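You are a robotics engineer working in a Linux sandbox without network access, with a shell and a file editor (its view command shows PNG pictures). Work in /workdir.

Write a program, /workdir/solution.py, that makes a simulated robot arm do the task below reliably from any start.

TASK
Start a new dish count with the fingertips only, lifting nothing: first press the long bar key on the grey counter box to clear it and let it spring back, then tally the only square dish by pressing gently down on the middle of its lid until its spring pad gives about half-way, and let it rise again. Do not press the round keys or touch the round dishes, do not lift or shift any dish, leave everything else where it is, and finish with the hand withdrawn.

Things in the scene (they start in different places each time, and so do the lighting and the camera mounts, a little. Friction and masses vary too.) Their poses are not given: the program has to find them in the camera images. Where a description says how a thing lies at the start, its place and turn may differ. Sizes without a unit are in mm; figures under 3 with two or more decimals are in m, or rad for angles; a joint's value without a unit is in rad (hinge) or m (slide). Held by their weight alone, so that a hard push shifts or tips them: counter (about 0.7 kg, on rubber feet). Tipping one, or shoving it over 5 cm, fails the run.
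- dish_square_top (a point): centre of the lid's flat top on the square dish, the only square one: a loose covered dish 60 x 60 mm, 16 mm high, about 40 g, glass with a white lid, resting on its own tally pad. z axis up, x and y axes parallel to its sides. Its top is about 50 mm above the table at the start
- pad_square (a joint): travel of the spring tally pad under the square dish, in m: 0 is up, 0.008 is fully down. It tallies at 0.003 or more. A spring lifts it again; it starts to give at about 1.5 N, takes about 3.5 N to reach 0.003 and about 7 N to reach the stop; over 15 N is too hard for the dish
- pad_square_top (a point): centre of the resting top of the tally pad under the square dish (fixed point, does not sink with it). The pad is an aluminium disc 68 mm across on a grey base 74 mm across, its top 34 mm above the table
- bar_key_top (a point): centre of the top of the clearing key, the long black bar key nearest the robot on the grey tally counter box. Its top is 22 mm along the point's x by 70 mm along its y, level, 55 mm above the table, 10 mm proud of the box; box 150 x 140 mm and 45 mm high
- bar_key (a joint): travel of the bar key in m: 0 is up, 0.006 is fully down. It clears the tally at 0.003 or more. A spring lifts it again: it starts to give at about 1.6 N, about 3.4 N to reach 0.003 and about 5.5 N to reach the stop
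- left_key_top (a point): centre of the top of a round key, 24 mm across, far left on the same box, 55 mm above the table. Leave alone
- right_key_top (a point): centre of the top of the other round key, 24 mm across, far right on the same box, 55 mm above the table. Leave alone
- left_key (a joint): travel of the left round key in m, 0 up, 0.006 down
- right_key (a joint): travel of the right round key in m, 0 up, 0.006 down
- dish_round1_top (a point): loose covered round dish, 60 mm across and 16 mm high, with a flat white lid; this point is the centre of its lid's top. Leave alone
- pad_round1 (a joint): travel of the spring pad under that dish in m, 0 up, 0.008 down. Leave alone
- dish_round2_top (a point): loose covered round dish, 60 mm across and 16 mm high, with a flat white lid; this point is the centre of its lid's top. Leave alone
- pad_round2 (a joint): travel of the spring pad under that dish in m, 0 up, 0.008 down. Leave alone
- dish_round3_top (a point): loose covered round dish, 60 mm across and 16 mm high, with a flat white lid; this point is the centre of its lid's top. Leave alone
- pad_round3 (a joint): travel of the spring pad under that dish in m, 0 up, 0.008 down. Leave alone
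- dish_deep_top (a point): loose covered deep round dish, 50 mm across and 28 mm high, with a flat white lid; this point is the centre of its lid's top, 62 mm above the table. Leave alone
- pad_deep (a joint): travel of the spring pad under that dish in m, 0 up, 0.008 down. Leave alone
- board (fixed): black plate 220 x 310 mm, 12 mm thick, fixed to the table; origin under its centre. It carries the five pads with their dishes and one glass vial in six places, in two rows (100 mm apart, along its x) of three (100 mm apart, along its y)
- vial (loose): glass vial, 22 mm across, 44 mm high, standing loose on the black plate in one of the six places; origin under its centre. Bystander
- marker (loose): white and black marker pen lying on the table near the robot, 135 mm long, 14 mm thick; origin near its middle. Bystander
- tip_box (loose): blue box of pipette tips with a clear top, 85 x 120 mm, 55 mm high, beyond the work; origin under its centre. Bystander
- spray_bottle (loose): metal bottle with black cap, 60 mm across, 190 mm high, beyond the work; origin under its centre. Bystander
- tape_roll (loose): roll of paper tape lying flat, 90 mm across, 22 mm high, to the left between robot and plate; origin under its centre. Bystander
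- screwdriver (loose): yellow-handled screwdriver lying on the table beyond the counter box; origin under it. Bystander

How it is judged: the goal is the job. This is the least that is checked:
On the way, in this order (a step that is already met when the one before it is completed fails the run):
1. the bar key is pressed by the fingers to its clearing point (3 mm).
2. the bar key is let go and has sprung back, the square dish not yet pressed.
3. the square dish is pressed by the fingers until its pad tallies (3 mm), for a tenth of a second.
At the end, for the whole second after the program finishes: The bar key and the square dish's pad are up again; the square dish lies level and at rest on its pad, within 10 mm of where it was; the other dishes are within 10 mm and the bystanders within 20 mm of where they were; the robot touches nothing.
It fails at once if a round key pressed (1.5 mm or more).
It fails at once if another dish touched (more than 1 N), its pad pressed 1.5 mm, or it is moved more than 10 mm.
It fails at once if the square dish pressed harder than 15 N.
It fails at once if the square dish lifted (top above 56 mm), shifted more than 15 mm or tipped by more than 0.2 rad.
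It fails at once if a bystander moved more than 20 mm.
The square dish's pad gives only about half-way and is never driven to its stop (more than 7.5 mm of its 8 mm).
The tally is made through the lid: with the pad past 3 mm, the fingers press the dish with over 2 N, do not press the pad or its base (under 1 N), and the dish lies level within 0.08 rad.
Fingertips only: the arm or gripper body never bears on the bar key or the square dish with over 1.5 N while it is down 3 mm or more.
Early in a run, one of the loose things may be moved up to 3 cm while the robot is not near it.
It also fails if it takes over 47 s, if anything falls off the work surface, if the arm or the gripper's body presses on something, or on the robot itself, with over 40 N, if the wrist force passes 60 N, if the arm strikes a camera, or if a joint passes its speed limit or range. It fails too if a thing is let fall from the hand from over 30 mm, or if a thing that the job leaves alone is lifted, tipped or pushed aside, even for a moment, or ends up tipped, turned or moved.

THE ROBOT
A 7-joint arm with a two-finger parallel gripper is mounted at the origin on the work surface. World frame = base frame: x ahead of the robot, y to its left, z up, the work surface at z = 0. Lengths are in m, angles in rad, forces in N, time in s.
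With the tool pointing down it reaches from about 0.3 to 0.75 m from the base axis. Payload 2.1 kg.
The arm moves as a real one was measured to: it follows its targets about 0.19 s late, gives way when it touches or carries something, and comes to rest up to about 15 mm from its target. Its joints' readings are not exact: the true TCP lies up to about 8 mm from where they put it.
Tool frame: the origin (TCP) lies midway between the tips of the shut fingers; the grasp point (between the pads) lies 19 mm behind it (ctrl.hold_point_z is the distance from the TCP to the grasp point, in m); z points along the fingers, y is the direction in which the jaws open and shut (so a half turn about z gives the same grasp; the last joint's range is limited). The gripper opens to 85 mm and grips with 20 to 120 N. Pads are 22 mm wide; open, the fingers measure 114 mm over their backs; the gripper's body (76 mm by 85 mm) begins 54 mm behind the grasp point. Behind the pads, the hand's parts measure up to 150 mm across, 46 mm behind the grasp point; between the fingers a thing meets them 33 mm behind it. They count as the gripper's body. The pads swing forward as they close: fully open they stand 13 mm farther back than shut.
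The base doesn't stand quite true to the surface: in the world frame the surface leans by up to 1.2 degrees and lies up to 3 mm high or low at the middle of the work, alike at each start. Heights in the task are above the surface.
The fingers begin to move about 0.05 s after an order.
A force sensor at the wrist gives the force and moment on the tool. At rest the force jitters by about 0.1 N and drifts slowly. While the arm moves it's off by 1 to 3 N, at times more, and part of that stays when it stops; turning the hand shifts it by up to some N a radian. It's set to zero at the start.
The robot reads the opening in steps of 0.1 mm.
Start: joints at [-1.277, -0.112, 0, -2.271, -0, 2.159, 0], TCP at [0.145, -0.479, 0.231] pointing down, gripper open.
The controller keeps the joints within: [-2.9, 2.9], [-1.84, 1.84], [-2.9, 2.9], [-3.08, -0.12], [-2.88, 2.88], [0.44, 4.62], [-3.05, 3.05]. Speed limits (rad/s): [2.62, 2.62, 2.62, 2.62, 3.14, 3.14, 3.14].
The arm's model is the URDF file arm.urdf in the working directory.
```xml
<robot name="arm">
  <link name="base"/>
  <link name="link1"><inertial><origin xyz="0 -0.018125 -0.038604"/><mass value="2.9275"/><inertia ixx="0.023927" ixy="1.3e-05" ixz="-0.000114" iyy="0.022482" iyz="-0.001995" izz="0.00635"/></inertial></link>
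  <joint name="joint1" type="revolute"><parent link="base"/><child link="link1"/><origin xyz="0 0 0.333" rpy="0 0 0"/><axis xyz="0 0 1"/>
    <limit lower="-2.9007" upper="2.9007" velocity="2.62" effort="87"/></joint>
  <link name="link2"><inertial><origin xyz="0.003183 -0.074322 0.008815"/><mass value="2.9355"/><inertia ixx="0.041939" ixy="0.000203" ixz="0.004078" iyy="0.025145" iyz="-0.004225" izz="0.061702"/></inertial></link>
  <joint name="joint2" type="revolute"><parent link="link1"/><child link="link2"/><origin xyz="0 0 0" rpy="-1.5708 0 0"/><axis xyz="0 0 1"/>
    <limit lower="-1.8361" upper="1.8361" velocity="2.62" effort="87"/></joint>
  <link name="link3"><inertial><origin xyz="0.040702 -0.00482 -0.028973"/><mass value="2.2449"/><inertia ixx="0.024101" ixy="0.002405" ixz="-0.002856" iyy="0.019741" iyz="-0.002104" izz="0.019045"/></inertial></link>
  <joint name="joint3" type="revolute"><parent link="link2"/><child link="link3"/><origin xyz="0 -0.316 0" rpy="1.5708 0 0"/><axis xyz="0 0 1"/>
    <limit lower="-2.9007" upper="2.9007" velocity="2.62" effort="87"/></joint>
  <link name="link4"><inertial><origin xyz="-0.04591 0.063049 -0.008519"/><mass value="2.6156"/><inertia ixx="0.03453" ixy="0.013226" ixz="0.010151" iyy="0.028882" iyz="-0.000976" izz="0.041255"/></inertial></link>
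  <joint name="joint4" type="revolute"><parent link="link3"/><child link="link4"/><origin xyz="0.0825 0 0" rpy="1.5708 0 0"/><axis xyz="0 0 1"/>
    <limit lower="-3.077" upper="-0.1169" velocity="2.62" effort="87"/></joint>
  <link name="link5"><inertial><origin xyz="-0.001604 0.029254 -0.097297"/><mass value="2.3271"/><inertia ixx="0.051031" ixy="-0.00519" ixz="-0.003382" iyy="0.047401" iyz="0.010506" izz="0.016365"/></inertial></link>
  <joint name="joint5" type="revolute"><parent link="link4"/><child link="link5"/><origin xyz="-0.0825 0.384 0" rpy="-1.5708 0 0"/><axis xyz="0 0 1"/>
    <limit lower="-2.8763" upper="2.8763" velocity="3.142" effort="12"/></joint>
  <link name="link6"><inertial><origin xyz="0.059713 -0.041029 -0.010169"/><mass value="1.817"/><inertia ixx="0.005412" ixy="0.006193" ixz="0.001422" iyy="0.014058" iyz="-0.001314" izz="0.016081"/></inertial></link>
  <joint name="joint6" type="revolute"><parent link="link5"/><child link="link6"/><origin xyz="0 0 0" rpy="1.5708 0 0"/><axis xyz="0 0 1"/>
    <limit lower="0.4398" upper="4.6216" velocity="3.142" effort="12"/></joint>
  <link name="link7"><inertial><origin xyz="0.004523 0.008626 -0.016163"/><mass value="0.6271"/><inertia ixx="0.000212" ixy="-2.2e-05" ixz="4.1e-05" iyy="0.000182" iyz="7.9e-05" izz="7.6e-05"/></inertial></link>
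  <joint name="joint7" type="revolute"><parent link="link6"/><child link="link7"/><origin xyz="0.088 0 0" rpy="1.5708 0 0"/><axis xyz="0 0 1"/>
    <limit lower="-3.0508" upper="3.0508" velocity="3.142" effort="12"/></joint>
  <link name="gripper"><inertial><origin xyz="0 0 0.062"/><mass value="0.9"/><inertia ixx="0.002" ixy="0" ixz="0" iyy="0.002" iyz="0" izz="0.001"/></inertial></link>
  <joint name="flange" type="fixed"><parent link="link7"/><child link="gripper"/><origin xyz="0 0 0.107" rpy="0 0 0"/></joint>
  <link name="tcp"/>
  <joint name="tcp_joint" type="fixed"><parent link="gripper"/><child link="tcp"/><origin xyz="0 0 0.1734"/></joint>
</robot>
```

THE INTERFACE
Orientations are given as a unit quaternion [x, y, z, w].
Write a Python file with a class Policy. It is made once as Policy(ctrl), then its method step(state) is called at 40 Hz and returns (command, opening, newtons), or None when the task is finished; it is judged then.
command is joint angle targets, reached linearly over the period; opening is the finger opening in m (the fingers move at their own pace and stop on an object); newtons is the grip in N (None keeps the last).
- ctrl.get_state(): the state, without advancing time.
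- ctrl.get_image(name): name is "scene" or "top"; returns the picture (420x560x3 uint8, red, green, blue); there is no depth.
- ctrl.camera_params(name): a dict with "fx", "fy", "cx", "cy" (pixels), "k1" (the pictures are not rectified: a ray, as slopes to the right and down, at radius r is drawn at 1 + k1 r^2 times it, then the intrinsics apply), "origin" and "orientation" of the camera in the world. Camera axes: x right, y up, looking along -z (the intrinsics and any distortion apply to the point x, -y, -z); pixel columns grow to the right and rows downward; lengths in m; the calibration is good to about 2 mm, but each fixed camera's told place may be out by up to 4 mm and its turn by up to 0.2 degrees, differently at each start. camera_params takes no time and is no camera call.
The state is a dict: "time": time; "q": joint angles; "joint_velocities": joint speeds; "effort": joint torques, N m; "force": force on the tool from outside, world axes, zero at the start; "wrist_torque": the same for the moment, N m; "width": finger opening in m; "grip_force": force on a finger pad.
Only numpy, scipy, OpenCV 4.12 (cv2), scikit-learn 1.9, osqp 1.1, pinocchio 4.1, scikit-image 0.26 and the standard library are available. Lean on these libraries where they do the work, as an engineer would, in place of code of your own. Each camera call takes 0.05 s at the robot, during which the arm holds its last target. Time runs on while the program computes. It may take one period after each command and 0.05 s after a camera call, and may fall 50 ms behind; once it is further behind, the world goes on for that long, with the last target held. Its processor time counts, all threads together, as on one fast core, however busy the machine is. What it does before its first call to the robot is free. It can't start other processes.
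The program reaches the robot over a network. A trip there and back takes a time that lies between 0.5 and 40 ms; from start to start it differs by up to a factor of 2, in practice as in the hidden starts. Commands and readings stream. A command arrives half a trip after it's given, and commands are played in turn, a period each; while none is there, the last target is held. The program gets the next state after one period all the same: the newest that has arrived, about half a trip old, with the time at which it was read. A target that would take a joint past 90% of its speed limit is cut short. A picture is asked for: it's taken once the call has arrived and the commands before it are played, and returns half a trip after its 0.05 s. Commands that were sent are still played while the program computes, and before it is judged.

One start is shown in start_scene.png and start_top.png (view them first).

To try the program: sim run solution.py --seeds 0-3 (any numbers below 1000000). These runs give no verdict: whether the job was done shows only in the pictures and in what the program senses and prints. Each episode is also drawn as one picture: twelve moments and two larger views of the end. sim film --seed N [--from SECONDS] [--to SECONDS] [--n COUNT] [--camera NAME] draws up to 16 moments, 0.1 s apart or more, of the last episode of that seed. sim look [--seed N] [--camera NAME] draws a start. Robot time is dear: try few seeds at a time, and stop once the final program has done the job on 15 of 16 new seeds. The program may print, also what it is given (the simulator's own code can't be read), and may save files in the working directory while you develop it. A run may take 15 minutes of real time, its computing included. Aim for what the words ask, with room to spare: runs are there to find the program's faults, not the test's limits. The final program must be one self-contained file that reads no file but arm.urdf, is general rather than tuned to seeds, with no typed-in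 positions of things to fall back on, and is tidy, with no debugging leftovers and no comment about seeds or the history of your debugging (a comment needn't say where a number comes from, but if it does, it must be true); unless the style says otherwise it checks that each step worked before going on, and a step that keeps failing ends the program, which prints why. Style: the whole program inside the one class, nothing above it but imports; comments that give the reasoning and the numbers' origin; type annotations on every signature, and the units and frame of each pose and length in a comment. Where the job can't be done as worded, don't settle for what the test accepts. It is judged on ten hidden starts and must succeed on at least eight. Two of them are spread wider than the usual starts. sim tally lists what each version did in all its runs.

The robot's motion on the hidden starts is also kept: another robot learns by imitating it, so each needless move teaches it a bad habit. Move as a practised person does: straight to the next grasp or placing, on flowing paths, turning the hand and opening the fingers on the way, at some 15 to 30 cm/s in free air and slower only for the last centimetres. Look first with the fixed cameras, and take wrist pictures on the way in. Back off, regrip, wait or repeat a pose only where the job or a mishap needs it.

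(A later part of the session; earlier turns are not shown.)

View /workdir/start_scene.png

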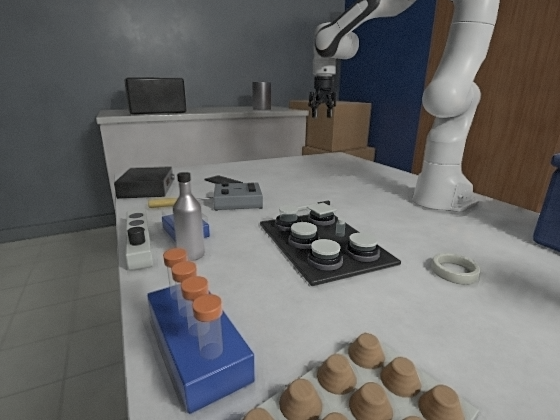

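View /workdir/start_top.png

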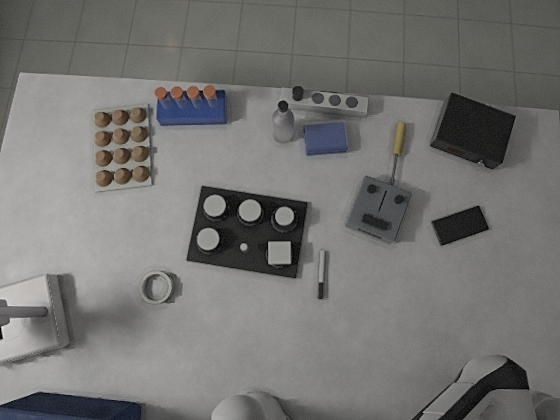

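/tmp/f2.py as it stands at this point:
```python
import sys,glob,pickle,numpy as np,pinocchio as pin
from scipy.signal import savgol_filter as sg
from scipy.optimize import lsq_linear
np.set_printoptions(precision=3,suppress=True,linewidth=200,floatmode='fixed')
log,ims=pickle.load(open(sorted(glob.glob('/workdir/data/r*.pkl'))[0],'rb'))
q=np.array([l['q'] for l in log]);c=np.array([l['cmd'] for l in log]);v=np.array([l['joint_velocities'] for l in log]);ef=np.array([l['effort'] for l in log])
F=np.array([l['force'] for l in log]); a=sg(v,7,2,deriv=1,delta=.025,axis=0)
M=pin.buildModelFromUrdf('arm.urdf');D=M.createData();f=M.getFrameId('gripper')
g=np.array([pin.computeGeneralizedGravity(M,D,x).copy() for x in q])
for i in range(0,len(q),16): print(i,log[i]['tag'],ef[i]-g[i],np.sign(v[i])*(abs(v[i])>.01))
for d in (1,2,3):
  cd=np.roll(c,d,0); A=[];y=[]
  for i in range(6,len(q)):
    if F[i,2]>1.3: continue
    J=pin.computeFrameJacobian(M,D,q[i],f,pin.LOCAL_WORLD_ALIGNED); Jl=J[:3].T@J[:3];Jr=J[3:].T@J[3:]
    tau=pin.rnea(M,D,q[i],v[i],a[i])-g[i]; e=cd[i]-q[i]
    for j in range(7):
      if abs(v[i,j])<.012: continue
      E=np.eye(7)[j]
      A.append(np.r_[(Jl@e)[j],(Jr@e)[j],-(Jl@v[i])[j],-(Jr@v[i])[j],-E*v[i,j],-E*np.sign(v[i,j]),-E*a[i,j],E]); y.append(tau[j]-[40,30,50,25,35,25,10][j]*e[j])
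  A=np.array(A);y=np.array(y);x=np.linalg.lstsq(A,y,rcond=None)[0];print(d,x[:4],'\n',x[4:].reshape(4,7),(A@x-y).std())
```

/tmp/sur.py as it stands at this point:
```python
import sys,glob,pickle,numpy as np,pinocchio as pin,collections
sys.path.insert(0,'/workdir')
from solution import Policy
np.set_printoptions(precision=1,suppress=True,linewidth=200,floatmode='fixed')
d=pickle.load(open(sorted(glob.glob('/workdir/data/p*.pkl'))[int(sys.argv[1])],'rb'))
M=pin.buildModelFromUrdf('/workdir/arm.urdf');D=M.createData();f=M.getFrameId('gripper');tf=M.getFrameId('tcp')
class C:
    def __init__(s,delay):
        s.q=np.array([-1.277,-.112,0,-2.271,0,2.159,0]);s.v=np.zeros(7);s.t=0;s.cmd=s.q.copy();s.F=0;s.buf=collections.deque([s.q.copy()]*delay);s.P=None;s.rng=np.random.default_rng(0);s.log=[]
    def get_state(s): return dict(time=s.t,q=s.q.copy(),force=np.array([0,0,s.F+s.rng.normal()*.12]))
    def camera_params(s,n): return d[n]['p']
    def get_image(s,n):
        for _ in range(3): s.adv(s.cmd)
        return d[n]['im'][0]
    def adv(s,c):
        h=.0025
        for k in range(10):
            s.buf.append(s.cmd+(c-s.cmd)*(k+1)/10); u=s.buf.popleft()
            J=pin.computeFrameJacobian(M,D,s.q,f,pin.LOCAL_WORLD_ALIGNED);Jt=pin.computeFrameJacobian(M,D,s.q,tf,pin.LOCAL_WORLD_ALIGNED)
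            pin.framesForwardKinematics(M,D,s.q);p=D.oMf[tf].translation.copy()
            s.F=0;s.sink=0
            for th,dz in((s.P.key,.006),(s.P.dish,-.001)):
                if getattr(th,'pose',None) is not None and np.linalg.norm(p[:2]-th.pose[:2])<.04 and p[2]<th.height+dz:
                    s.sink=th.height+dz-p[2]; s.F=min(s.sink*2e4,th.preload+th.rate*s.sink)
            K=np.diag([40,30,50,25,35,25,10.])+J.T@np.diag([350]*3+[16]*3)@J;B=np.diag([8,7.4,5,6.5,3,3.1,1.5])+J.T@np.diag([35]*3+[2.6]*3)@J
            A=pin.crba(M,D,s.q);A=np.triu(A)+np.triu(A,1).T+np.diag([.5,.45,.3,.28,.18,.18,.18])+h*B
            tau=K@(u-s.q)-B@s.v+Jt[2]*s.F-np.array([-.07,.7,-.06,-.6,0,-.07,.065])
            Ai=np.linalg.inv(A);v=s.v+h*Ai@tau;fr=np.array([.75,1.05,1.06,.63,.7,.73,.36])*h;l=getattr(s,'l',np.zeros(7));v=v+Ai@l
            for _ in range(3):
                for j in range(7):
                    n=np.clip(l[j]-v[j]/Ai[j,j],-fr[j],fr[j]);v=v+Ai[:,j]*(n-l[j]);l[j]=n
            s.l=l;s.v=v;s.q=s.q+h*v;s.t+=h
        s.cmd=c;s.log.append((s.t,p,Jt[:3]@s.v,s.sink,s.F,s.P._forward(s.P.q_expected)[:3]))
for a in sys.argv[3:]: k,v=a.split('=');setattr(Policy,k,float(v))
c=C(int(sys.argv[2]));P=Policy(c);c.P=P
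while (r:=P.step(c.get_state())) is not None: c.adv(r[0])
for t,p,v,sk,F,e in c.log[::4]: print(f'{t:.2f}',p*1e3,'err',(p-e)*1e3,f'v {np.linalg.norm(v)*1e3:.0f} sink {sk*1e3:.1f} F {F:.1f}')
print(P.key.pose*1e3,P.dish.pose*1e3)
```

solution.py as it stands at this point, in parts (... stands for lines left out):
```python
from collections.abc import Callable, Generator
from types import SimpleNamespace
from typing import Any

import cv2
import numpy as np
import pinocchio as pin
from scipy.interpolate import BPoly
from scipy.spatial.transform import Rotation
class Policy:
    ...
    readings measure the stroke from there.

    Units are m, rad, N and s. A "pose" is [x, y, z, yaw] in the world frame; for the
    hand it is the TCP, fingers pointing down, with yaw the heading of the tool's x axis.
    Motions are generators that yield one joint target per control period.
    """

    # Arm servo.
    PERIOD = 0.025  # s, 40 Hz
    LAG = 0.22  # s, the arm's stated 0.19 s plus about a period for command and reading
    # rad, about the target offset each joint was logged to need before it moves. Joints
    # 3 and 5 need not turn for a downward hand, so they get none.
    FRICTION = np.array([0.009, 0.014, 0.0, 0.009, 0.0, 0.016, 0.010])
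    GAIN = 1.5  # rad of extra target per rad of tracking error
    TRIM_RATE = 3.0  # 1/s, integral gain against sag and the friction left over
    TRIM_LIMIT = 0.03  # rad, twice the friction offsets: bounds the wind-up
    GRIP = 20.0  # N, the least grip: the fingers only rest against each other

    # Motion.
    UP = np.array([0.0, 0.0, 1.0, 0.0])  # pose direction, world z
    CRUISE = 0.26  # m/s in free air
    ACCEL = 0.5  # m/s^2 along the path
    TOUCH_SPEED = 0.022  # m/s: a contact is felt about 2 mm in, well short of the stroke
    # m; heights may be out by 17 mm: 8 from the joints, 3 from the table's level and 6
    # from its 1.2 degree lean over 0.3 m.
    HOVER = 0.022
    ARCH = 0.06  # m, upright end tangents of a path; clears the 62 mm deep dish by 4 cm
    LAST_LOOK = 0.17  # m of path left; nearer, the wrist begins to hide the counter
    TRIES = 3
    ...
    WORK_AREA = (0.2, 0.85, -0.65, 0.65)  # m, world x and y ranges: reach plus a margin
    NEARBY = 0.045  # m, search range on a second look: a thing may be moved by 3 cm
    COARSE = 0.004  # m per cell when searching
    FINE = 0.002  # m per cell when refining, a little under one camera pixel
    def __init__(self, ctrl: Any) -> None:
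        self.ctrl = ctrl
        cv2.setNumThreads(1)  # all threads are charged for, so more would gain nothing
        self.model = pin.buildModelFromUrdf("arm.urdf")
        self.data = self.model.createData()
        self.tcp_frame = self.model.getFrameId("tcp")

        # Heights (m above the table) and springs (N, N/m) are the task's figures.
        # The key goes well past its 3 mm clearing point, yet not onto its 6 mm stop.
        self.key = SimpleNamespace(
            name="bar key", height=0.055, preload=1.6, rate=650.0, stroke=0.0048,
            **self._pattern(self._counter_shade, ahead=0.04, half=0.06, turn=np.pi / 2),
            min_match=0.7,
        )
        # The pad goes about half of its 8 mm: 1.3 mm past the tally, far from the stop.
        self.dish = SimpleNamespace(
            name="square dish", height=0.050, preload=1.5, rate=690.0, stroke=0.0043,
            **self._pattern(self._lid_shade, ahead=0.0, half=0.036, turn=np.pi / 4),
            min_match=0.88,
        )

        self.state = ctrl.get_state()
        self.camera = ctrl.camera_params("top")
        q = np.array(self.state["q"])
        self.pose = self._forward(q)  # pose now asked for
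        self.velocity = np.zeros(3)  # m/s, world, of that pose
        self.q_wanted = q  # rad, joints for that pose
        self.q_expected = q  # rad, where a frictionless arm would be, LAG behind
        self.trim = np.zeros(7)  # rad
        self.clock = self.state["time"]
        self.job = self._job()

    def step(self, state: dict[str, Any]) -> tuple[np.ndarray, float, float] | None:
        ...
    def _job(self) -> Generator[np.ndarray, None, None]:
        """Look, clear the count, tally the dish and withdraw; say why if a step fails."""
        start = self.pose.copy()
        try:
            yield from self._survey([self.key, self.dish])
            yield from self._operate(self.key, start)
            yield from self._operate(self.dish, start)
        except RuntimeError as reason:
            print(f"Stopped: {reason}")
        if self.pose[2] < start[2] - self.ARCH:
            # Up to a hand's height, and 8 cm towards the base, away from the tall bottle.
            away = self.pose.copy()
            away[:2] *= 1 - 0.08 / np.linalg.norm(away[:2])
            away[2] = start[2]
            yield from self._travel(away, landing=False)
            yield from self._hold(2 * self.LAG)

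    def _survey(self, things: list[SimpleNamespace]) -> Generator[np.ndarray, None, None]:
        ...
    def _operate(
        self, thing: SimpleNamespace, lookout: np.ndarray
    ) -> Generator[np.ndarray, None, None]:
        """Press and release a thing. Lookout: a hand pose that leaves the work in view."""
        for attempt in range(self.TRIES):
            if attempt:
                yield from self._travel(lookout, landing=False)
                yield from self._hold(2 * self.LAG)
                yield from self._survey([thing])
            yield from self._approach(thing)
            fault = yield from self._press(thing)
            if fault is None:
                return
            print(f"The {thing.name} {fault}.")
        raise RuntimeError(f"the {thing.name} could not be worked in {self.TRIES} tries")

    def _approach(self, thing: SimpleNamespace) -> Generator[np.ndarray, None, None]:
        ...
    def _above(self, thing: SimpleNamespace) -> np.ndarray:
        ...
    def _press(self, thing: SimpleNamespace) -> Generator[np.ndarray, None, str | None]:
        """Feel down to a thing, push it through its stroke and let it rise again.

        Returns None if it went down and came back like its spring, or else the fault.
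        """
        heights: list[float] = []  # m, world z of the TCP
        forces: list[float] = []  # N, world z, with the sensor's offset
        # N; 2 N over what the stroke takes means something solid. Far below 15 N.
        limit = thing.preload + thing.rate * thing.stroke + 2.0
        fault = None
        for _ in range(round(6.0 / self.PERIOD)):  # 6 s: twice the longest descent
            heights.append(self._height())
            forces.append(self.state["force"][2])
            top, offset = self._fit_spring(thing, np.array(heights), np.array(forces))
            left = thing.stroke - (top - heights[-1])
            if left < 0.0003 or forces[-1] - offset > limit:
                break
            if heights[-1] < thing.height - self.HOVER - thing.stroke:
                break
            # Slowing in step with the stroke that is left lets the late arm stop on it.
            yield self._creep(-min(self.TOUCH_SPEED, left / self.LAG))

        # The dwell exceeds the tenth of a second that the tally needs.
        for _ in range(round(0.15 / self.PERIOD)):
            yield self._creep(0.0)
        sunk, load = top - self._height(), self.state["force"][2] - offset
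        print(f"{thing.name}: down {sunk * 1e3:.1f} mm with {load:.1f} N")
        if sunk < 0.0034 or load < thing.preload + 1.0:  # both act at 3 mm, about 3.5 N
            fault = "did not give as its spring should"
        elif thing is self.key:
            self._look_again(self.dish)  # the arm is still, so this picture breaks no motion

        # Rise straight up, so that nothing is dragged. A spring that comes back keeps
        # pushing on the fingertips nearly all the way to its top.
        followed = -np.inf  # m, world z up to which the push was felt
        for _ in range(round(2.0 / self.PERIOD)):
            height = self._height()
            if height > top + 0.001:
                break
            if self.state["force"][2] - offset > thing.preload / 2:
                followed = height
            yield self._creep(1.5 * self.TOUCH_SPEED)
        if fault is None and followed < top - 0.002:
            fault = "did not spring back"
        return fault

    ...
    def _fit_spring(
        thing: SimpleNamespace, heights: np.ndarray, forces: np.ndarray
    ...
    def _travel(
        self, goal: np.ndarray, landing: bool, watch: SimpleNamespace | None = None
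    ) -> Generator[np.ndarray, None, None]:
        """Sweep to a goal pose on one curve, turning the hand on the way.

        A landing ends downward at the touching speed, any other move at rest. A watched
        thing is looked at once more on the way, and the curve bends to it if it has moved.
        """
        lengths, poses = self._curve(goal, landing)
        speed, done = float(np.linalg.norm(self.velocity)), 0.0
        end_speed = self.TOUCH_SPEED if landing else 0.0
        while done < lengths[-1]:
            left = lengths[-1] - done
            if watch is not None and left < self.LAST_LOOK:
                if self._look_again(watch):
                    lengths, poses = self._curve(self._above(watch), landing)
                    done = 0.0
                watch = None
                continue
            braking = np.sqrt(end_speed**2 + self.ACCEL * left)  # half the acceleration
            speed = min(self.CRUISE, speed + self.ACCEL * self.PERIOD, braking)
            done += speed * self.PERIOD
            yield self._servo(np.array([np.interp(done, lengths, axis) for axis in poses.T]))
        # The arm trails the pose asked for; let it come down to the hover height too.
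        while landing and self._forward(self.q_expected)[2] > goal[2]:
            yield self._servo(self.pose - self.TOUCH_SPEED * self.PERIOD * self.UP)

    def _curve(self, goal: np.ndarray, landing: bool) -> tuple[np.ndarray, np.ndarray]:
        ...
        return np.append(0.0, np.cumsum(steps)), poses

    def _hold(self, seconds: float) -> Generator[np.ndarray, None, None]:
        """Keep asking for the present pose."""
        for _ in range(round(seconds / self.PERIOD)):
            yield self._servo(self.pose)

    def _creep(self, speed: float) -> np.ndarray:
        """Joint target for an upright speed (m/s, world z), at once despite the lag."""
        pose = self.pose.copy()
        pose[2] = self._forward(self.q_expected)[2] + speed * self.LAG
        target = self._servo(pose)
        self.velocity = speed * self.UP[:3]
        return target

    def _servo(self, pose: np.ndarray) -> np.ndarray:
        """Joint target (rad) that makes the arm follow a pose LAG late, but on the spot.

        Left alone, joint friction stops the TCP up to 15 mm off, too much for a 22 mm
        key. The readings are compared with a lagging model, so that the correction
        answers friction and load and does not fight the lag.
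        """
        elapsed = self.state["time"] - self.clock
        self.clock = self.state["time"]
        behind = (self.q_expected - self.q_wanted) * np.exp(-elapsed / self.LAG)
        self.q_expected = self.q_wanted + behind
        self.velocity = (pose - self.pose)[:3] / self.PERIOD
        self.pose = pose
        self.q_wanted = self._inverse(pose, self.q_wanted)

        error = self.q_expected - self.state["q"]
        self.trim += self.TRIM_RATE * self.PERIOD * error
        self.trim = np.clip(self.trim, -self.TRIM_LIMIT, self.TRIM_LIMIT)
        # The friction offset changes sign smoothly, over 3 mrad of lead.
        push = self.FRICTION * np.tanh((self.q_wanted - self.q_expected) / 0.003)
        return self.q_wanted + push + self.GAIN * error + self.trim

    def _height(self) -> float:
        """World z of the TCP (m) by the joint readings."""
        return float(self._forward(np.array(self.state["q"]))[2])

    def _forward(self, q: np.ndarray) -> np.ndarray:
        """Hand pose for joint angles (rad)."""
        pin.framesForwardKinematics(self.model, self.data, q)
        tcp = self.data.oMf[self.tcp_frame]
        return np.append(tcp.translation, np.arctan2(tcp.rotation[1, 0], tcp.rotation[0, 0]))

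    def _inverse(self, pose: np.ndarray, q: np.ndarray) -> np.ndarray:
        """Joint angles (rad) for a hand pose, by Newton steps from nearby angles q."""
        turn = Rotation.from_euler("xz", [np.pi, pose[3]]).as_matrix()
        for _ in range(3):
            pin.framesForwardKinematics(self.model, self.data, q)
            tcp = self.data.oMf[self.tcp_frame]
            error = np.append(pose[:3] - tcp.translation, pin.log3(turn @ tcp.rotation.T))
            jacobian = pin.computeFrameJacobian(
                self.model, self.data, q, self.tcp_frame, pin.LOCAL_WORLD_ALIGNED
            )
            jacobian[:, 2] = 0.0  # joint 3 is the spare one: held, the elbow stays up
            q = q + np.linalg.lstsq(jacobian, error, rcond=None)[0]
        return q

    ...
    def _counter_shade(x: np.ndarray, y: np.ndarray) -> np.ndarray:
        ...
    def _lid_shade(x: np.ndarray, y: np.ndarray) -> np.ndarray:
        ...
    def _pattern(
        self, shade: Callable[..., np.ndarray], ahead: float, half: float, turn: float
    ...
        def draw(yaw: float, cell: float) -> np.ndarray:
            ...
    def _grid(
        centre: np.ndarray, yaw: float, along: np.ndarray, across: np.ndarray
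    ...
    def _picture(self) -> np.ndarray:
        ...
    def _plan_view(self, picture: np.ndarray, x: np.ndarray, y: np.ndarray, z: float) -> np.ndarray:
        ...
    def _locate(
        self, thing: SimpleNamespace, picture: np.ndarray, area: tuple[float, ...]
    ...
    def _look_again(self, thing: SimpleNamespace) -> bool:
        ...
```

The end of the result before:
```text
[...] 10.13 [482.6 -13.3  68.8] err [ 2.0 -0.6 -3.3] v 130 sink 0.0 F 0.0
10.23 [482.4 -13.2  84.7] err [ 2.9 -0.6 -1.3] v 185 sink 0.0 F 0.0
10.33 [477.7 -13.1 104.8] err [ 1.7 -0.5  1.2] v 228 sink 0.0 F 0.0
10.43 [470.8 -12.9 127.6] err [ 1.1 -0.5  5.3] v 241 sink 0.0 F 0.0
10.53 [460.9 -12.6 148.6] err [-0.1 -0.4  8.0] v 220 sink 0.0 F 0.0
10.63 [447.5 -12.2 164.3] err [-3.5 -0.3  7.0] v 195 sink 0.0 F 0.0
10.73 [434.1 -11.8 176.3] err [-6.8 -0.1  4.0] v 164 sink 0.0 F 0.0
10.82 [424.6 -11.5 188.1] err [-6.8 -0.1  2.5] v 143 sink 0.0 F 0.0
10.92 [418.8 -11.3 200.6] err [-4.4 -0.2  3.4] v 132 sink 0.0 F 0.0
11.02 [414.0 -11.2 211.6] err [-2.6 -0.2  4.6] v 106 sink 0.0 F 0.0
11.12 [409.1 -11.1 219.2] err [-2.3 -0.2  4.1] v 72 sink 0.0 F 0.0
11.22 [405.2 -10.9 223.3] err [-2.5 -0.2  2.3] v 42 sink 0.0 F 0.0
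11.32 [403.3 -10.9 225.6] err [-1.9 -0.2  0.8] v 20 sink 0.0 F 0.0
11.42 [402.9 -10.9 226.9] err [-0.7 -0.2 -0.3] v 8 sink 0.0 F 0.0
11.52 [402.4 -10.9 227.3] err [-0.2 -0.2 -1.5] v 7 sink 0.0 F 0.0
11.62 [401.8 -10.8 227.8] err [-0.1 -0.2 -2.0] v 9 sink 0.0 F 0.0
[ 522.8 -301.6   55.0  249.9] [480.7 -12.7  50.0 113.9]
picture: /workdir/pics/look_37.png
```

```bash
cd /workdir; cat > /tmp/f3.py <<'E'
import sys,glob,pickle,numpy as np,pinocchio as pin
from scipy.signal import savgol_filter as sg
np.set_printoptions(precision=3,suppress=True,linewidth=200,floatmode='fixed')
log,ims=pickle.load(open(sorted(glob.glob('/workdir/data/r*.pkl'))[0],'rb'))
q=np.array([l['q'] for l in log]);c=np.array([l['cmd'] for l in log]);v=np.array([l['joint_velocities'] for l in log]);ef=np.array([l['effort'] for l in log])
F=np.array([l['force'] for l in log]); a=sg(v,7,2,deriv=1,delta=.025,axis=0)
M=pin.buildModelFromUrdf('arm.urdf');D=M.createData()
g=np.array([pin.computeGeneralizedGravity(M,D,x).copy() for x in q])
for fr in('gripper','tcp'):
 f=M.getFrameId(fr)
 for d in (1,1.5,2,2.5,3,4):
  n=np.arange(len(c));cd=np.array([np.interp(n-d,n,c[:,j]) for j in range(7)]).T; A=[];y=[]
  for i in range(6,len(q)):
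    J=pin.computeFrameJacobian(M,D,q[i],f,pin.LOCAL_WORLD_ALIGNED); Jl=J[:3].T@J[:3];Jr=J[3:].T@J[3:]
    e=cd[i]-q[i]
    for j in range(7):
      E=np.eye(7)[j]
      A.append(np.r_[(Jl@e)[j],(Jr@e)[j],-(Jl@v[i])[j],-(Jr@v[i])[j],J[2,j],E*e[j],-E*v[i,j],E]); y.append(ef[i,j]-g[i,j])
  A=np.array(A);y=np.array(y);x=np.linalg.lstsq(A,y,rcond=None)[0];print(fr,d,x[:5],(A@x-y).std());print(x[5:].reshape(3,7))
E
python3 /tmp/f3.py
```

```text
gripper 1 [223.378   6.202  34.822   1.303  -1.120] 0.25108758133503495
[[   21.433    33.977    47.050     8.519 -1144.233    19.072    14.896]
 [    5.199     8.263     7.146     1.725    -0.855     2.614     2.996]
 [    0.618    -0.667     0.352     0.510    -0.169     0.249     0.052]]
gripper 1.5 [242.310   7.104  35.402   1.421  -0.930] 0.2236083912702666
[[   25.284    35.309    47.513    10.159 -1034.386    20.129    14.929]
 [    5.677     8.436     7.433     2.202    -0.978     2.681     2.830]
 [    0.588    -0.579     0.358     0.405    -0.156     0.207     0.052]]
gripper 2 [264.487   8.064  36.063   1.531  -0.716] 0.19276184270528143
[[  29.761   36.286   47.947   12.183 -924.187   21.240   14.824]
 [   6.172    8.521    7.528    2.766   -1.090    2.739    2.632]
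 [   0.553   -0.475    0.365    0.284   -0.143    0.162    0.051]]
gripper 2.5 [287.350   8.958  36.272   1.605  -0.497] 0.16211204336916468
[[  34.068   36.859   48.301   14.446 -829.338   22.290   14.599]
 [   6.523    8.478    7.456    3.346   -1.159    2.749    2.407]
 [   0.520   -0.367    0.371    0.161   -0.132    0.117    0.050]]
gripper 3 [313.500   9.843  36.407   1.658  -0.259] 0.12864039624767953
[[  38.780   36.866   48.543   17.188 -743.615   23.373   14.266]
 [   6.826    8.324    7.045    4.011   -1.204    2.742    2.163]
 [   0.484   -0.246    0.377    0.025   -0.122    0.069    0.049]]
gripper 4 [366.776  11.222  34.903   1.646   0.213] 0.06905227493352424
[[  47.054   35.406   48.556   23.548 -638.306   25.345   13.485]
 [   6.912    7.698    5.292    5.336   -1.170    2.588    1.666]
 [   0.421   -0.000    0.386   -0.248   -0.110   -0.019    0.045]]
tcp 1 [186.054   1.737  29.123   0.348  -1.413] 0.2586990117986673
[[   37.883    44.993    34.737    -8.395 -2763.648    15.936    18.920]
 [    8.194     9.892    -5.760    -2.322    -2.344     2.840     3.910]
 [    0.546    -0.769     0.334     0.531    -0.364     0.194     0.055]]
tcp 1.5 [199.491   1.859  29.341   0.360  -1.232] 0.23480362007645378
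[[   44.008    47.620    33.620    -8.597 -2715.753    16.677    19.594]
 [    8.865    10.172    -6.395    -2.137    -2.304     2.898     3.832]
 [    0.502    -0.689     0.333     0.434    -0.358     0.153     0.056]]
tcp 2 [214.822   1.894  29.563   0.355  -1.028] 0.20944686591350298
[[   51.092    50.168    32.202    -8.752 -2678.907    17.407    20.249]
 [    9.551    10.388    -7.269    -1.913    -2.232     2.942     3.729]
 [    0.451    -0.596     0.331     0.325    -0.352     0.109     0.056]]
tcp 2.5 [230.218   1.853  29.398   0.336  -0.818] 0.186327573229963
[[   57.970    52.421    30.676    -8.809 -2658.253    18.042    20.791]
 [   10.026    10.459    -8.189    -1.658    -2.117     2.937     3.581]
 [    0.402    -0.500     0.327     0.214    -0.348     0.067     0.056]]
tcp 3 [247.302   1.671  29.115   0.297  -0.589] 0.1646224756993509
[[   65.461    54.416    28.792    -8.748 -2655.492    18.633    21.339]
 [   10.422    10.433    -9.403    -1.355    -1.960     2.910     3.415]
 [    0.349    -0.393     0.322     0.093    -0.346     0.023     0.055]]
tcp 4 [280.437   0.962  27.141   0.187  -0.135] 0.14159426260684654
[[   78.744    57.209    24.651    -8.081 -2704.934    19.496    22.309]
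 [   10.433     9.968   -12.139    -0.643    -1.571     2.717     3.004]
 [    0.256    -0.175     0.308    -0.146    -0.349    -0.056     0.054]]
```

```bash
cd /workdir; sed -i "s/for fr in('gripper','tcp')/for fr in('gripper',)/; s/(1,1.5,2,2.5,3,4)/(4.25,4.5,4.75,5,5.25,5.5,6)/" /tmp/f3.py; python3 /tmp/f3.py; sed -i 's/for d in (1,2,3)/for d in (4,5,6)/; /^for i in range(0,len(q),16)/d' /tmp/f2.py; python3 /tmp/f2.py
```

```text
gripper 4.25 [379.123  11.454  34.021   1.616   0.323] 0.05998581067393448
[[  48.693   34.836   48.452   25.217 -627.560   25.775   13.309]
 [   6.811    7.497    4.704    5.627   -1.123    2.517    1.548]
 [   0.409    0.058    0.388   -0.311   -0.108   -0.039    0.045]]
gripper 4.5 [391.636  11.653  33.015   1.580   0.433] 0.05547212321760431
[[  50.264   34.144   48.308   26.968 -622.261   26.198   13.137]
 [   6.680    7.282    3.997    5.916   -1.068    2.439    1.432]
 [   0.398    0.116    0.389   -0.375   -0.108   -0.058    0.044]]
gripper 4.75 [404.176  11.814  31.868   1.537   0.542] 0.0573745707740969
[[  51.733   33.340   48.124   28.787 -623.087   26.613   12.974]
 [   6.516    7.056    3.160    6.196   -1.003    2.353    1.318]
 [   0.388    0.175    0.391   -0.439   -0.108   -0.076    0.043]]
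gripper 5 [416.572  11.933  30.564   1.487   0.649] 0.06583892967102435
[[  53.057   32.435   47.902   30.660 -630.737   27.015   12.824]
 [   6.317    6.822    2.185    6.463   -0.930    2.258    1.207]
 [   0.379    0.232    0.393   -0.502   -0.108   -0.093    0.042]]
gripper 5.25 [426.704  11.981  28.911   1.426   0.744] 0.0769386520743936
[[  54.046   31.658   47.646   32.333 -642.834   27.353   12.723]
 [   6.066    6.594    1.361    6.652   -0.841    2.144    1.104]
 [   0.372    0.283    0.394   -0.556   -0.110   -0.108    0.041]]
gripper 5.5 [436.512  11.991  27.118   1.360   0.836] 0.09064755561327392
[[  54.915   30.816   47.360   34.010 -660.433   27.677   12.638]
 [   5.790    6.364    0.435    6.819   -0.746    2.023    1.004]
 [   0.366    0.332    0.394   -0.609   -0.111   -0.122    0.040]]
gripper 6 [454.561  11.884  23.092   1.218   1.009] 0.12321255380749238
[[  56.183   28.991   46.712   37.281 -713.455   28.278   12.530]
 [   5.162    5.902   -1.735    7.061   -0.537    1.758    0.811]
 [   0.360    0.426    0.396   -0.707   -0.117   -0.146    0.039]]
4 [375.799  18.339  34.010   2.505] 
 [[ 6.689  6.921  6.029  6.075 -0.000  2.570  1.338]
 [ 0.780  1.095  0.858  0.667  0.000  0.770  0.363]
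 [ 0.265  0.297  0.084  0.122 -0.000  0.075  0.081]
 [-0.012  0.796  0.039 -0.704  0.000 -0.085  0.065]] 0.08985420313718694
5 [422.978  19.587  31.216   2.194] 
 [[ 5.240  6.427 12.259  5.693  0.000  1.990  1.141]
 [ 0.800  1.105  0.585  0.650  0.000  0.792  0.359]
 [-0.057  0.073 -0.384 -0.041  0.000  0.002 -0.019]
 [ 0.039  0.853  0.180 -0.769  0.000 -0.097  0.063]] 0.09542330939888785
6 [439.632  19.569  24.117   1.709] 
 [[ 3.766  5.833 17.608  5.270 -0.000  1.429  0.933]
 [ 0.792  1.070  0.290  0.570  0.000  0.789  0.343]
 [-0.398 -0.216 -1.083 -0.190  0.000 -0.035 -0.104]
 [ 0.075  0.854  0.339 -0.784  0.000 -0.101  0.061]] 0.11659347188081917
```

```bash
cd /workdir; cat > /tmp/ed.py <<'E'
s=open('solution.py').read()
def between(a,b,new):
    global s
    i=s.index(a); j=s.index(b,i); s=s[:i]+new+s[j:]
def rep(a,b):
    global s
    assert s.count(a)==1,a; s=s.replace(a,b)
between("    # Arm servo.","    GRIP =",'''    PERIOD = 0.025  # s, 40 Hz

    # The arm, as fitted to its logged joint angles and torques: after a dead time it is
    # drawn to its target by a spring at each joint and one at the flange, against friction.
    DELAY = 0.11  # s, from a command to the first reading that shows it
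    LAG = 0.115  # s, damping over stiffness
    JOINT_STIFFNESS = np.diag([48.0, 34.0, 48.0, 27.0, 35.0, 26.0, 13.0])  # N m/rad
    FLANGE_STIFFNESS = np.diag([390.0] * 3 + [12.0] * 3)  # N/m, then N m/rad
    # N m, nine tenths of the fitted friction, as too much would make the joints hunt.
    # Joints 3 and 5 need not turn for a downward hand.
    FRICTION = 0.9 * np.array([0.8, 1.1, 0.0, 0.66, 0.0, 0.78, 0.36])
    TRIM_RATE = 1.6  # 1/s, integral gain, low enough not to ring with DELAY and LAG
''')
between("        self.q_expected = q ","        self.job =",'''        self.q_lagged = q  # rad, the same LAG later
        # Times (s) and world x, y (m) at which a frictionless arm would be seen.
        self.expected = deque([(self.state["time"], *self.pose[:2])], maxlen=12)
        self.trim = np.zeros(4)  # pose offset, in x and y only
''')
rep("from collections.abc","from collections import deque\nfrom collections.abc")
rep('''        self.tcp_frame =''','''        self.flange_frame = self.model.getFrameId("gripper")
        self.tcp_frame =''')
s=s.replace("self._hold(2 * self.LAG)","self._hold(self.DELAY + 2 * self.LAG)")
rep("left < 0.0003","left < 0.0005")
rep("yield self._creep(-min(self.TOUCH_SPEED, left / self.LAG))","yield self._creep(-np.clip(4.5 * left, 0.006, self.TOUCH_SPEED))")
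rep("round(0.15 / self.PERIOD)","round(0.25 / self.PERIOD)")
rep('''self._forward(self.q_expected)[2] > goal[2]:
            yield self._servo(self.pose - self.TOUCH_SPEED * self.PERIOD * self.UP)''','''self._height() > goal[2]:
            yield self._creep(-self.TOUCH_SPEED)''')
between("    def _creep(","    def _height(",'''    def _creep(self, speed: float) -> np.ndarray:
        """Joint target (rad) for one period's upright motion at a speed (m/s, world z)."""
        return self._servo(self.pose + speed * self.PERIOD * self.UP)

    def _servo(self, pose: np.ndarray) -> np.ndarray:
        """Joint target (rad) that makes the arm follow a pose late, but on the spot.

        Left alone, joint friction stops the TCP up to 15 mm off, too much for a 22 mm
        key. Strong feedback would ring with the dead time, so the friction is offset
        beforehand and only the small sideways remainder is fed back. Upright the arm is
        left soft, which keeps the presses gentle.
        """
        self.velocity = (pose - self.pose)[:3] / self.PERIOD
        self.pose = pose

        now = self.state["time"]
        times, *track = np.transpose(self.expected)
        expected = [np.interp(now - self.DELAY, times, axis) for axis in track]
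        follow = 1 - np.exp(-max(now - times[-1], 0.0) / self.LAG)
        last = np.array(self.expected[-1][1:])
        self.expected.append((now, *(last + follow * (pose[:2] - last))))
        # At speed the error mostly shows the lag's misfit, so it is not trimmed then.
        if np.linalg.norm(self.velocity[:2]) < 0.03:
            error = expected - self._forward(np.array(self.state["q"]))[:2]
            self.trim[:2] = np.clip(self.trim[:2] + self.TRIM_RATE * self.PERIOD * error, -0.01, 0.01)

        self.q_wanted = self._inverse(pose + self.trim, self.q_wanted)
        self.q_lagged = self.q_lagged + follow * (self.q_wanted - self.q_lagged)
        # Each joint's friction is met in the sense it should turn, fading in over 0.5 mrad.
        torque = self.FRICTION * np.tanh((self.q_wanted - self.q_lagged) / 0.0005)
        jacobian = self._jacobian(self.q_lagged, self.flange_frame)
        stiffness = self.JOINT_STIFFNESS + jacobian.T @ self.FLANGE_STIFFNESS @ jacobian
        return self.q_wanted + np.linalg.solve(stiffness, torque)

    def _jacobian(self, q: np.ndarray, frame: int) -> np.ndarray:
        """Jacobian of a frame at joint angles q (rad), in world axes."""
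        return pin.computeFrameJacobian(self.model, self.data, q, frame, pin.LOCAL_WORLD_ALIGNED)

''')
between("            jacobian = pin.computeFrameJacobian(\n","            jacobian[:, 2]","            jacobian = self._jacobian(q, self.tcp_frame)\n")
open('solution.py','w').write(s)
s=open('/tmp/sur.py').read()
rep("np.diag([40,30,50,25,35,25,10.])+J.T@np.diag([350]*3+[16]*3)@J;B=np.diag([8,7.4,5,6.5,3,3.1,1.5])+J.T@np.diag([35]*3+[2.6]*3)@J","np.diag([45,30,50,25,35,25,10.])+J.T@np.diag([400]*3+[15]*3)@J;B=np.diag([6,6.7,5,5.9,3,2.3,1.3])+J.T@np.diag([33]*3+[2.3]*3)@J")
rep("[.5,.45,.3,.28,.18,.18,.18]","[.15,.2,.1,.1,.05,.05,.04]")
rep("[-.07,.7,-.06,-.6,0,-.07,.065]","[0,.82,0.1,-.73,0,-.09,.065]")
rep("[.75,1.05,1.06,.63,.7,.73,.36]","[.79,1.1,.8,.66,.7,.78,.36]")
rep("s.P._forward(s.P.q_expected)[:3]","s.P.pose[:3]")
open('/tmp/sur.py','w').write(s)
E
python3 /tmp/ed.py; python3 /tmp/sur.py 1 38
```

```text
bar key: down 4.9 mm with 4.9 N
square dish: down 4.3 mm with 4.5 N
0.02 [ 144.8 -478.5  231.4] err [ 0.0 -0.0  0.0] v 1 sink 0.0 F 0.0
0.13 [ 144.8 -478.6  231.5] err [-0.8 -0.5  0.4] v 2 sink 0.0 F 0.0
0.23 [ 144.8 -478.6  231.6] err [-5.5 -2.8  2.4] v 1 sink 0.0 F 0.0
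0.33 [ 145.7 -478.4  231.6] err [-13.7  -6.8   6.1] v 22 sink 0.0 F 0.0
0.43 [ 149.8 -477.3  231.3] err [-22.9 -11.9  11.1] v 67 sink 0.0 F 0.0
0.52 [ 158.4 -474.0  229.3] err [-32.1 -16.9  15.6] v 124 sink 0.0 F 0.0
0.62 [ 171.7 -467.9  225.0] err [-40.6 -21.0  18.6] v 182 sink 0.0 F 0.0
0.72 [ 189.6 -459.2  218.9] err [-45.4 -23.0  19.3] v 234 sink 0.0 F 0.0
0.82 [ 211.3 -448.5  211.7] err [-46.5 -23.0  18.4] v 267 sink 0.0 F 0.0
0.92 [ 234.7 -436.7  204.4] err [-46.1 -21.9  17.1] v 273 sink 0.0 F 0.0
1.02 [ 258.2 -424.9  197.8] err [-45.6 -20.8  16.2] v 267 sink 0.0 F 0.0
1.12 [ 281.1 -413.4  191.9] err [-45.6 -20.1  15.8] v 260 sink 0.0 F 0.0
1.22 [ 303.5 -401.9  186.2] err [-46.2 -19.4  15.7] v 256 sink 0.0 F 0.0
1.32 [ 325.8 -390.6  181.0] err [-46.9 -18.8  16.0] v 255 sink 0.0 F 0.0
1.42 [ 348.3 -379.4  175.9] err [-47.5 -18.4  16.5] v 256 sink 0.0 F 0.0
1.52 [ 370.8 -368.3  170.8] err [-36.4 -12.7  14.2] v 257 sink 0.0 F 0.0
1.62 [ 392.7 -357.4  165.4] err [-31.7  -9.8  13.4] v 225 sink 0.0 F 0.0
1.72 [ 408.6 -349.8  160.4] err [-38.4 -12.8  14.7] v 161 sink 0.0 F 0.0
1.82 [ 423.9 -343.5  156.3] err [-43.8 -16.1  17.1] v 189 sink 0.0 F 0.0
1.92 [ 442.5 -335.0  151.9] err [-43.3 -16.2  19.7] v 227 sink 0.0 F 0.0
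2.02 [ 462.8 -324.7  146.3] err [-38.3 -13.0  21.8] v 236 sink 0.0 F 0.0
2.12 [ 481.9 -314.7  139.2] err [-30.9  -8.5  24.1] v 216 sink 0.0 F 0.0
2.22 [ 498.2 -306.6  130.7] err [-21.6  -3.7  26.7] v 184 sink 0.0 F 0.0
2.32 [ 510.7 -301.2  120.8] err [-11.5   0.6  27.3] v 154 sink 0.0 F 0.0
2.42 [ 518.6 -298.7  109.3] err [-4.1  2.9 24.2] v 132 sink 0.0 F 0.0
2.52 [ 522.2 -298.9   97.5] err [-0.6  2.6 18.2] v 115 sink 0.0 F 0.0
2.62 [ 523.3 -300.0   87.3] err [ 0.6  1.5 10.9] v 89 sink 0.0 F 0.0
2.72 [ 523.6 -301.1   80.1] err [0.8 0.4 5.9] v 56 sink 0.0 F 0.0
2.82 [ 522.9 -302.5   76.2] err [ 0.1 -1.0  4.1] v 30 sink 0.0 F 0.0
2.92 [ 522.4 -303.8   74.7] err [-0.4 -2.2  4.8] v 12 sink 0.0 F 0.0
3.02 [ 522.5 -304.2   74.1] err [-0.3 -2.6  6.4] v 6 sink 0.0 F 0.0
3.12 [ 522.7 -304.3   73.3] err [-0.1 -2.7  7.7] v 12 sink 0.0 F 0.0
3.22 [ 522.8 -304.4   71.8] err [ 0.1 -2.8  8.4] v 19 sink 0.0 F 0.0
3.32 [ 522.9 -304.4   69.6] err [ 0.1 -2.8  8.4] v 24 sink 0.0 F 0.0
3.42 [ 522.8 -304.3   67.1] err [ 0.0 -2.7  8.0] v 25 sink 0.0 F 0.0
3.52 [ 522.7 -304.0   64.6] err [-0.1 -2.5  7.7] v 25 sink 0.0 F 0.0
3.62 [ 522.7 -303.6   62.3] err [-0.1 -2.1  7.5] v 23 sink 0.0 F 0.0
3.72 [ 522.9 -303.3   60.3] err [ 0.1 -1.7  7.6] v 14 sink 0.7 F 2.1
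3.82 [ 523.7 -303.4   59.8] err [ 0.9 -1.8  8.9] v 7 sink 1.2 F 2.3
3.92 [ 524.2 -303.5   59.8] err [ 1.5 -1.9 10.5] v 4 sink 1.2 F 2.4
4.02 [ 524.4 -303.5   59.2] err [ 1.6 -2.0 11.5] v 9 sink 1.8 F 2.8
4.12 [ 524.4 -303.5   58.2] err [ 1.6 -2.0 11.8] v 10 sink 2.8 F 3.4
4.22 [ 524.4 -303.5   57.4] err [ 1.6 -2.0 11.7] v 7 sink 3.6 F 4.0
4.32 [ 524.4 -303.6   56.9] err [ 1.7 -2.0 11.8] v 3 sink 4.1 F 4.3
4.42 [ 524.4 -303.5   56.6] err [ 1.7 -2.0 12.2] v 2 sink 4.4 F 4.4
4.53 [ 524.4 -303.4   56.4] err [ 1.6 -1.9 11.9] v 3 sink 4.6 F 4.6
4.63 [ 524.4 -303.2   56.1] err [ 1.6 -1.7 11.7] v 3 sink 4.9 F 4.8
4.73 [ 524.3 -303.1   56.0] err [ 1.6 -1.5 11.5] v 2 sink 5.0 F 4.9
4.83 [ 524.3 -302.9   55.9] err [ 1.5 -1.4  9.0] v 1 sink 5.1 F 4.9
4.93 [ 524.2 -302.9   56.1] err [ 1.4 -1.3  5.8] v 6 sink 4.9 F 4.8
5.03 [ 524.1 -302.9   57.2] err [ 1.4 -1.3  3.7] v 16 sink 3.8 F 4.1
5.13 [ 523.7 -302.6   59.0] err [ 0.9 -1.0  2.2] v 21 sink 2.0 F 2.9
5.23 [ 522.8 -302.1   60.9] err [ 0.0 -0.5  0.7] v 20 sink 0.1 F 1.7
5.33 [ 521.4 -301.3   61.8] err [-1.4  0.3 -1.6] v 16 sink 0.0 F 0.0
5.43 [ 520.6 -300.8   62.7] err [-2.2  0.7 -5.9] v 15 sink 0.0 F 0.0
5.53 [ 520.3 -300.6   64.8] err [ -2.4   0.6 -14.0] v 29 sink 0.0 F 0.0
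5.63 [ 520.3 -300.4   69.1] err [ -2.0  -2.1 -24.5] v 62 sink 0.0 F 0.0
5.73 [ 520.8 -299.6   77.5] err [  0.2 -12.9 -32.2] v 107 sink 0.0 F 0.0
5.83 [ 521.3 -296.5   90.4] err [  3.9 -31.5 -30.9] v 161 sink 0.0 F 0.0
5.93 [ 522.2 -287.7  106.4] err [  8.3 -47.6 -21.4] v 208 sink 0.0 F 0.0
6.03 [ 522.1 -269.6  120.7] err [ 12.0 -55.0 -10.7] v 256 sink 0.0 F 0.0
6.13 [ 520.7 -244.3  130.3] err [ 14.3 -55.3  -2.9] v 288 sink 0.0 F 0.0
6.23 [ 517.1 -215.6  135.2] err [ 14.5 -52.4   1.4] v 292 sink 0.0 F 0.0
6.33 [ 512.6 -187.4  136.9] err [ 13.7 -49.9   3.6] v 280 sink 0.0 F 0.0
6.43 [ 507.8 -160.4  136.8] err [ 12.7 -48.6   4.9] v 269 sink 0.0 F 0.0
6.53 [ 503.1 -134.3  135.7] err [ 11.5 -47.1   6.4] v 263 sink 0.0 F 0.0
6.63 [ 498.5 -108.6  134.0] err [ 10.1 -43.3   8.4] v 259 sink 0.0 F 0.0
6.73 [494.2 -83.8 131.8] err [  8.5 -37.5  11.0] v 245 sink 0.0 F 0.0
6.83 [490.1 -61.0 128.7] err [  6.7 -30.5  14.7] v 220 sink 0.0 F 0.0
6.93 [486.4 -41.3 124.4] err [  4.7 -22.0  19.8] v 190 sink 0.0 F 0.0
7.03 [483.3 -25.2 118.1] err [  2.3 -11.0  24.5] v 159 sink 0.0 F 0.0
7.13 [480.5 -13.9 110.1] err [-0.2 -1.0 26.1] v 126 sink 0.0 F 0.0
7.23 [478.5  -8.3 100.4] err [-2.2  4.4 23.5] v 106 sink 0.0 F 0.0
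7.33 [477.5  -7.6  90.3] err [-3.2  5.1 17.8] v 97 sink 0.0 F 0.0
7.43 [477.4  -8.2  81.6] err [-3.3  4.5 11.2] v 79 sink 0.0 F 0.0
7.53 [477.5 -10.5  75.2] err [-3.2  2.2  7.1] v 55 sink 0.0 F 0.0
7.63 [478.5 -13.0  71.9] err [-2.3 -0.3  5.9] v 32 sink 0.0 F 0.0
7.73 [479.8 -14.4  70.4] err [-0.9 -1.7  6.4] v 19 sink 0.0 F 0.0
7.83 [480.9 -14.7  69.3] err [ 0.1 -2.0  7.3] v 14 sink 0.0 F 0.0
7.93 [481.3 -14.7  68.0] err [ 0.6 -2.0  7.9] v 16 sink 0.0 F 0.0
8.03 [481.4 -14.7  66.3] err [ 0.6 -2.0  8.1] v 18 sink 0.0 F 0.0
8.13 [481.4 -14.6  64.4] err [ 0.7 -1.9  8.1] v 20 sink 0.0 F 0.0
8.23 [481.4 -14.4  62.3] err [ 0.7 -1.7  8.0] v 21 sink 0.0 F 0.0
8.33 [481.4 -14.1  60.3] err [ 0.7 -1.4  7.9] v 21 sink 0.0 F 0.0
8.43 [481.4 -13.7  58.3] err [ 0.7 -1.0  7.8] v 20 sink 0.0 F 0.0
8.53 [481.4 -13.5  56.3] err [ 0.7 -0.9  7.8] v 19 sink 0.0 F 0.0
8.63 [481.4 -13.5  54.4] err [ 0.7 -0.8  7.8] v 19 sink 0.0 F 0.0
8.73 [481.4 -13.5  52.5] err [ 0.7 -0.8  7.8] v 19 sink 0.0 F 0.0
8.83 [481.4 -13.5  50.6] err [ 0.7 -0.8  7.8] v 19 sink 0.0 F 0.0
8.93 [481.4 -13.5  48.7] err [ 0.7 -0.8  7.9] v 16 sink 0.3 F 1.7
9.03 [482.1 -13.5  47.8] err [ 1.4 -0.8  8.6] v 9 sink 1.2 F 2.4
9.13 [482.8 -13.5  47.5] err [ 2.0 -0.8  9.6] v 6 sink 1.5 F 2.5
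9.23 [483.2 -13.4  47.1] err [ 2.4 -0.7 10.4] v 6 sink 1.9 F 2.8
9.33 [483.4 -13.3  46.5] err [ 2.7 -0.6 10.8] v 7 sink 2.5 F 3.2
9.43 [483.5 -13.2  45.8] err [ 2.7 -0.5 10.8] v 6 sink 3.2 F 3.7
9.53 [483.4 -13.2  45.3] err [ 2.7 -0.5 10.8] v 4 sink 3.7 F 4.1
9.63 [483.3 -13.2  45.0] err [ 2.6 -0.5 10.6] v 2 sink 4.0 F 4.2
9.73 [483.2 -13.2  44.8] err [ 2.4 -0.5 10.4] v 2 sink 4.2 F 4.4
9.83 [483.0 -13.2  44.7] err [ 2.3 -0.5  8.6] v 2 sink 4.3 F 4.5
9.93 [482.9 -13.2  44.6] err [ 2.1 -0.5  5.2] v 2 sink 4.4 F 4.5
10.03 [482.8 -13.2  45.2] err [ 2.0 -0.5  2.5] v 12 sink 3.8 F 4.1
10.13 [482.3 -13.1  46.8] err [ 1.6 -0.4  0.8] v 21 sink 2.2 F 3.0
10.23 [481.4 -13.0  48.8] err [ 0.6 -0.3 -0.5] v 23 sink 0.2 F 1.6
10.33 [479.6 -12.9  50.2] err [-1.1 -0.2 -2.4] v 21 sink 0.0 F 0.0
10.43 [478.4 -12.9  51.6] err [-2.4 -0.2 -7.5] v 20 sink 0.0 F 0.0
10.53 [477.9 -12.9  54.1] err [ -2.6  -0.2 -16.4] v 34 sink 0.0 F 0.0
10.63 [477.7 -12.9  59.0] err [ -1.9  -0.2 -27.9] v 69 sink 0.0 F 0.0
10.73 [478.1 -12.9  68.2] err [  2.0  -0.3 -39.7] v 119 sink 0.0 F 0.0
10.82 [478.3 -12.9  82.8] err [ 10.8  -0.5 -48.9] v 170 sink 0.0 F 0.0
10.92 [475.7 -12.8 102.2] err [ 20.0  -0.8 -49.9] v 225 sink 0.0 F 0.0
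11.02 [470.5 -12.6 125.9] err [ 27.2  -0.9 -43.2] v 254 sink 0.0 F 0.0
11.12 [461.5 -12.3 149.6] err [ 29.9  -0.9 -33.8] v 249 sink 0.0 F 0.0
11.22 [449.2 -11.9 170.0] err [ 27.8  -0.8 -25.8] v 225 sink 0.0 F 0.0
11.32 [436.0 -11.5 186.4] err [ 22.5  -0.5 -20.3] v 194 sink 0.0 F 0.0
11.42 [423.9 -11.1 199.4] err [ 15.9  -0.3 -16.6] v 162 sink 0.0 F 0.0
11.52 [414.2 -10.9 210.4] err [  9.8  -0.2 -13.0] v 132 sink 0.0 F 0.0
11.62 [407.1 -10.7 219.8] err [ 5.0 -0.1 -8.7] v 104 sink 0.0 F 0.0
11.72 [402.5 -10.5 227.7] err [ 1.6  0.0 -3.5] v 80 sink 0.0 F 0.0
11.82 [400.0 -10.5 233.6] err [-0.8  0.1  2.2] v 49 sink 0.0 F 0.0
11.92 [398.9 -10.4 236.8] err [-1.9  0.1  5.4] v 19 sink 0.0 F 0.0
12.02 [398.7 -10.4 237.5] err [-2.1  0.1  6.1] v 0 sink 0.0 F 0.0
[ 522.8 -301.6   55.0  249.9] [480.7 -12.7  50.0 113.9]
```

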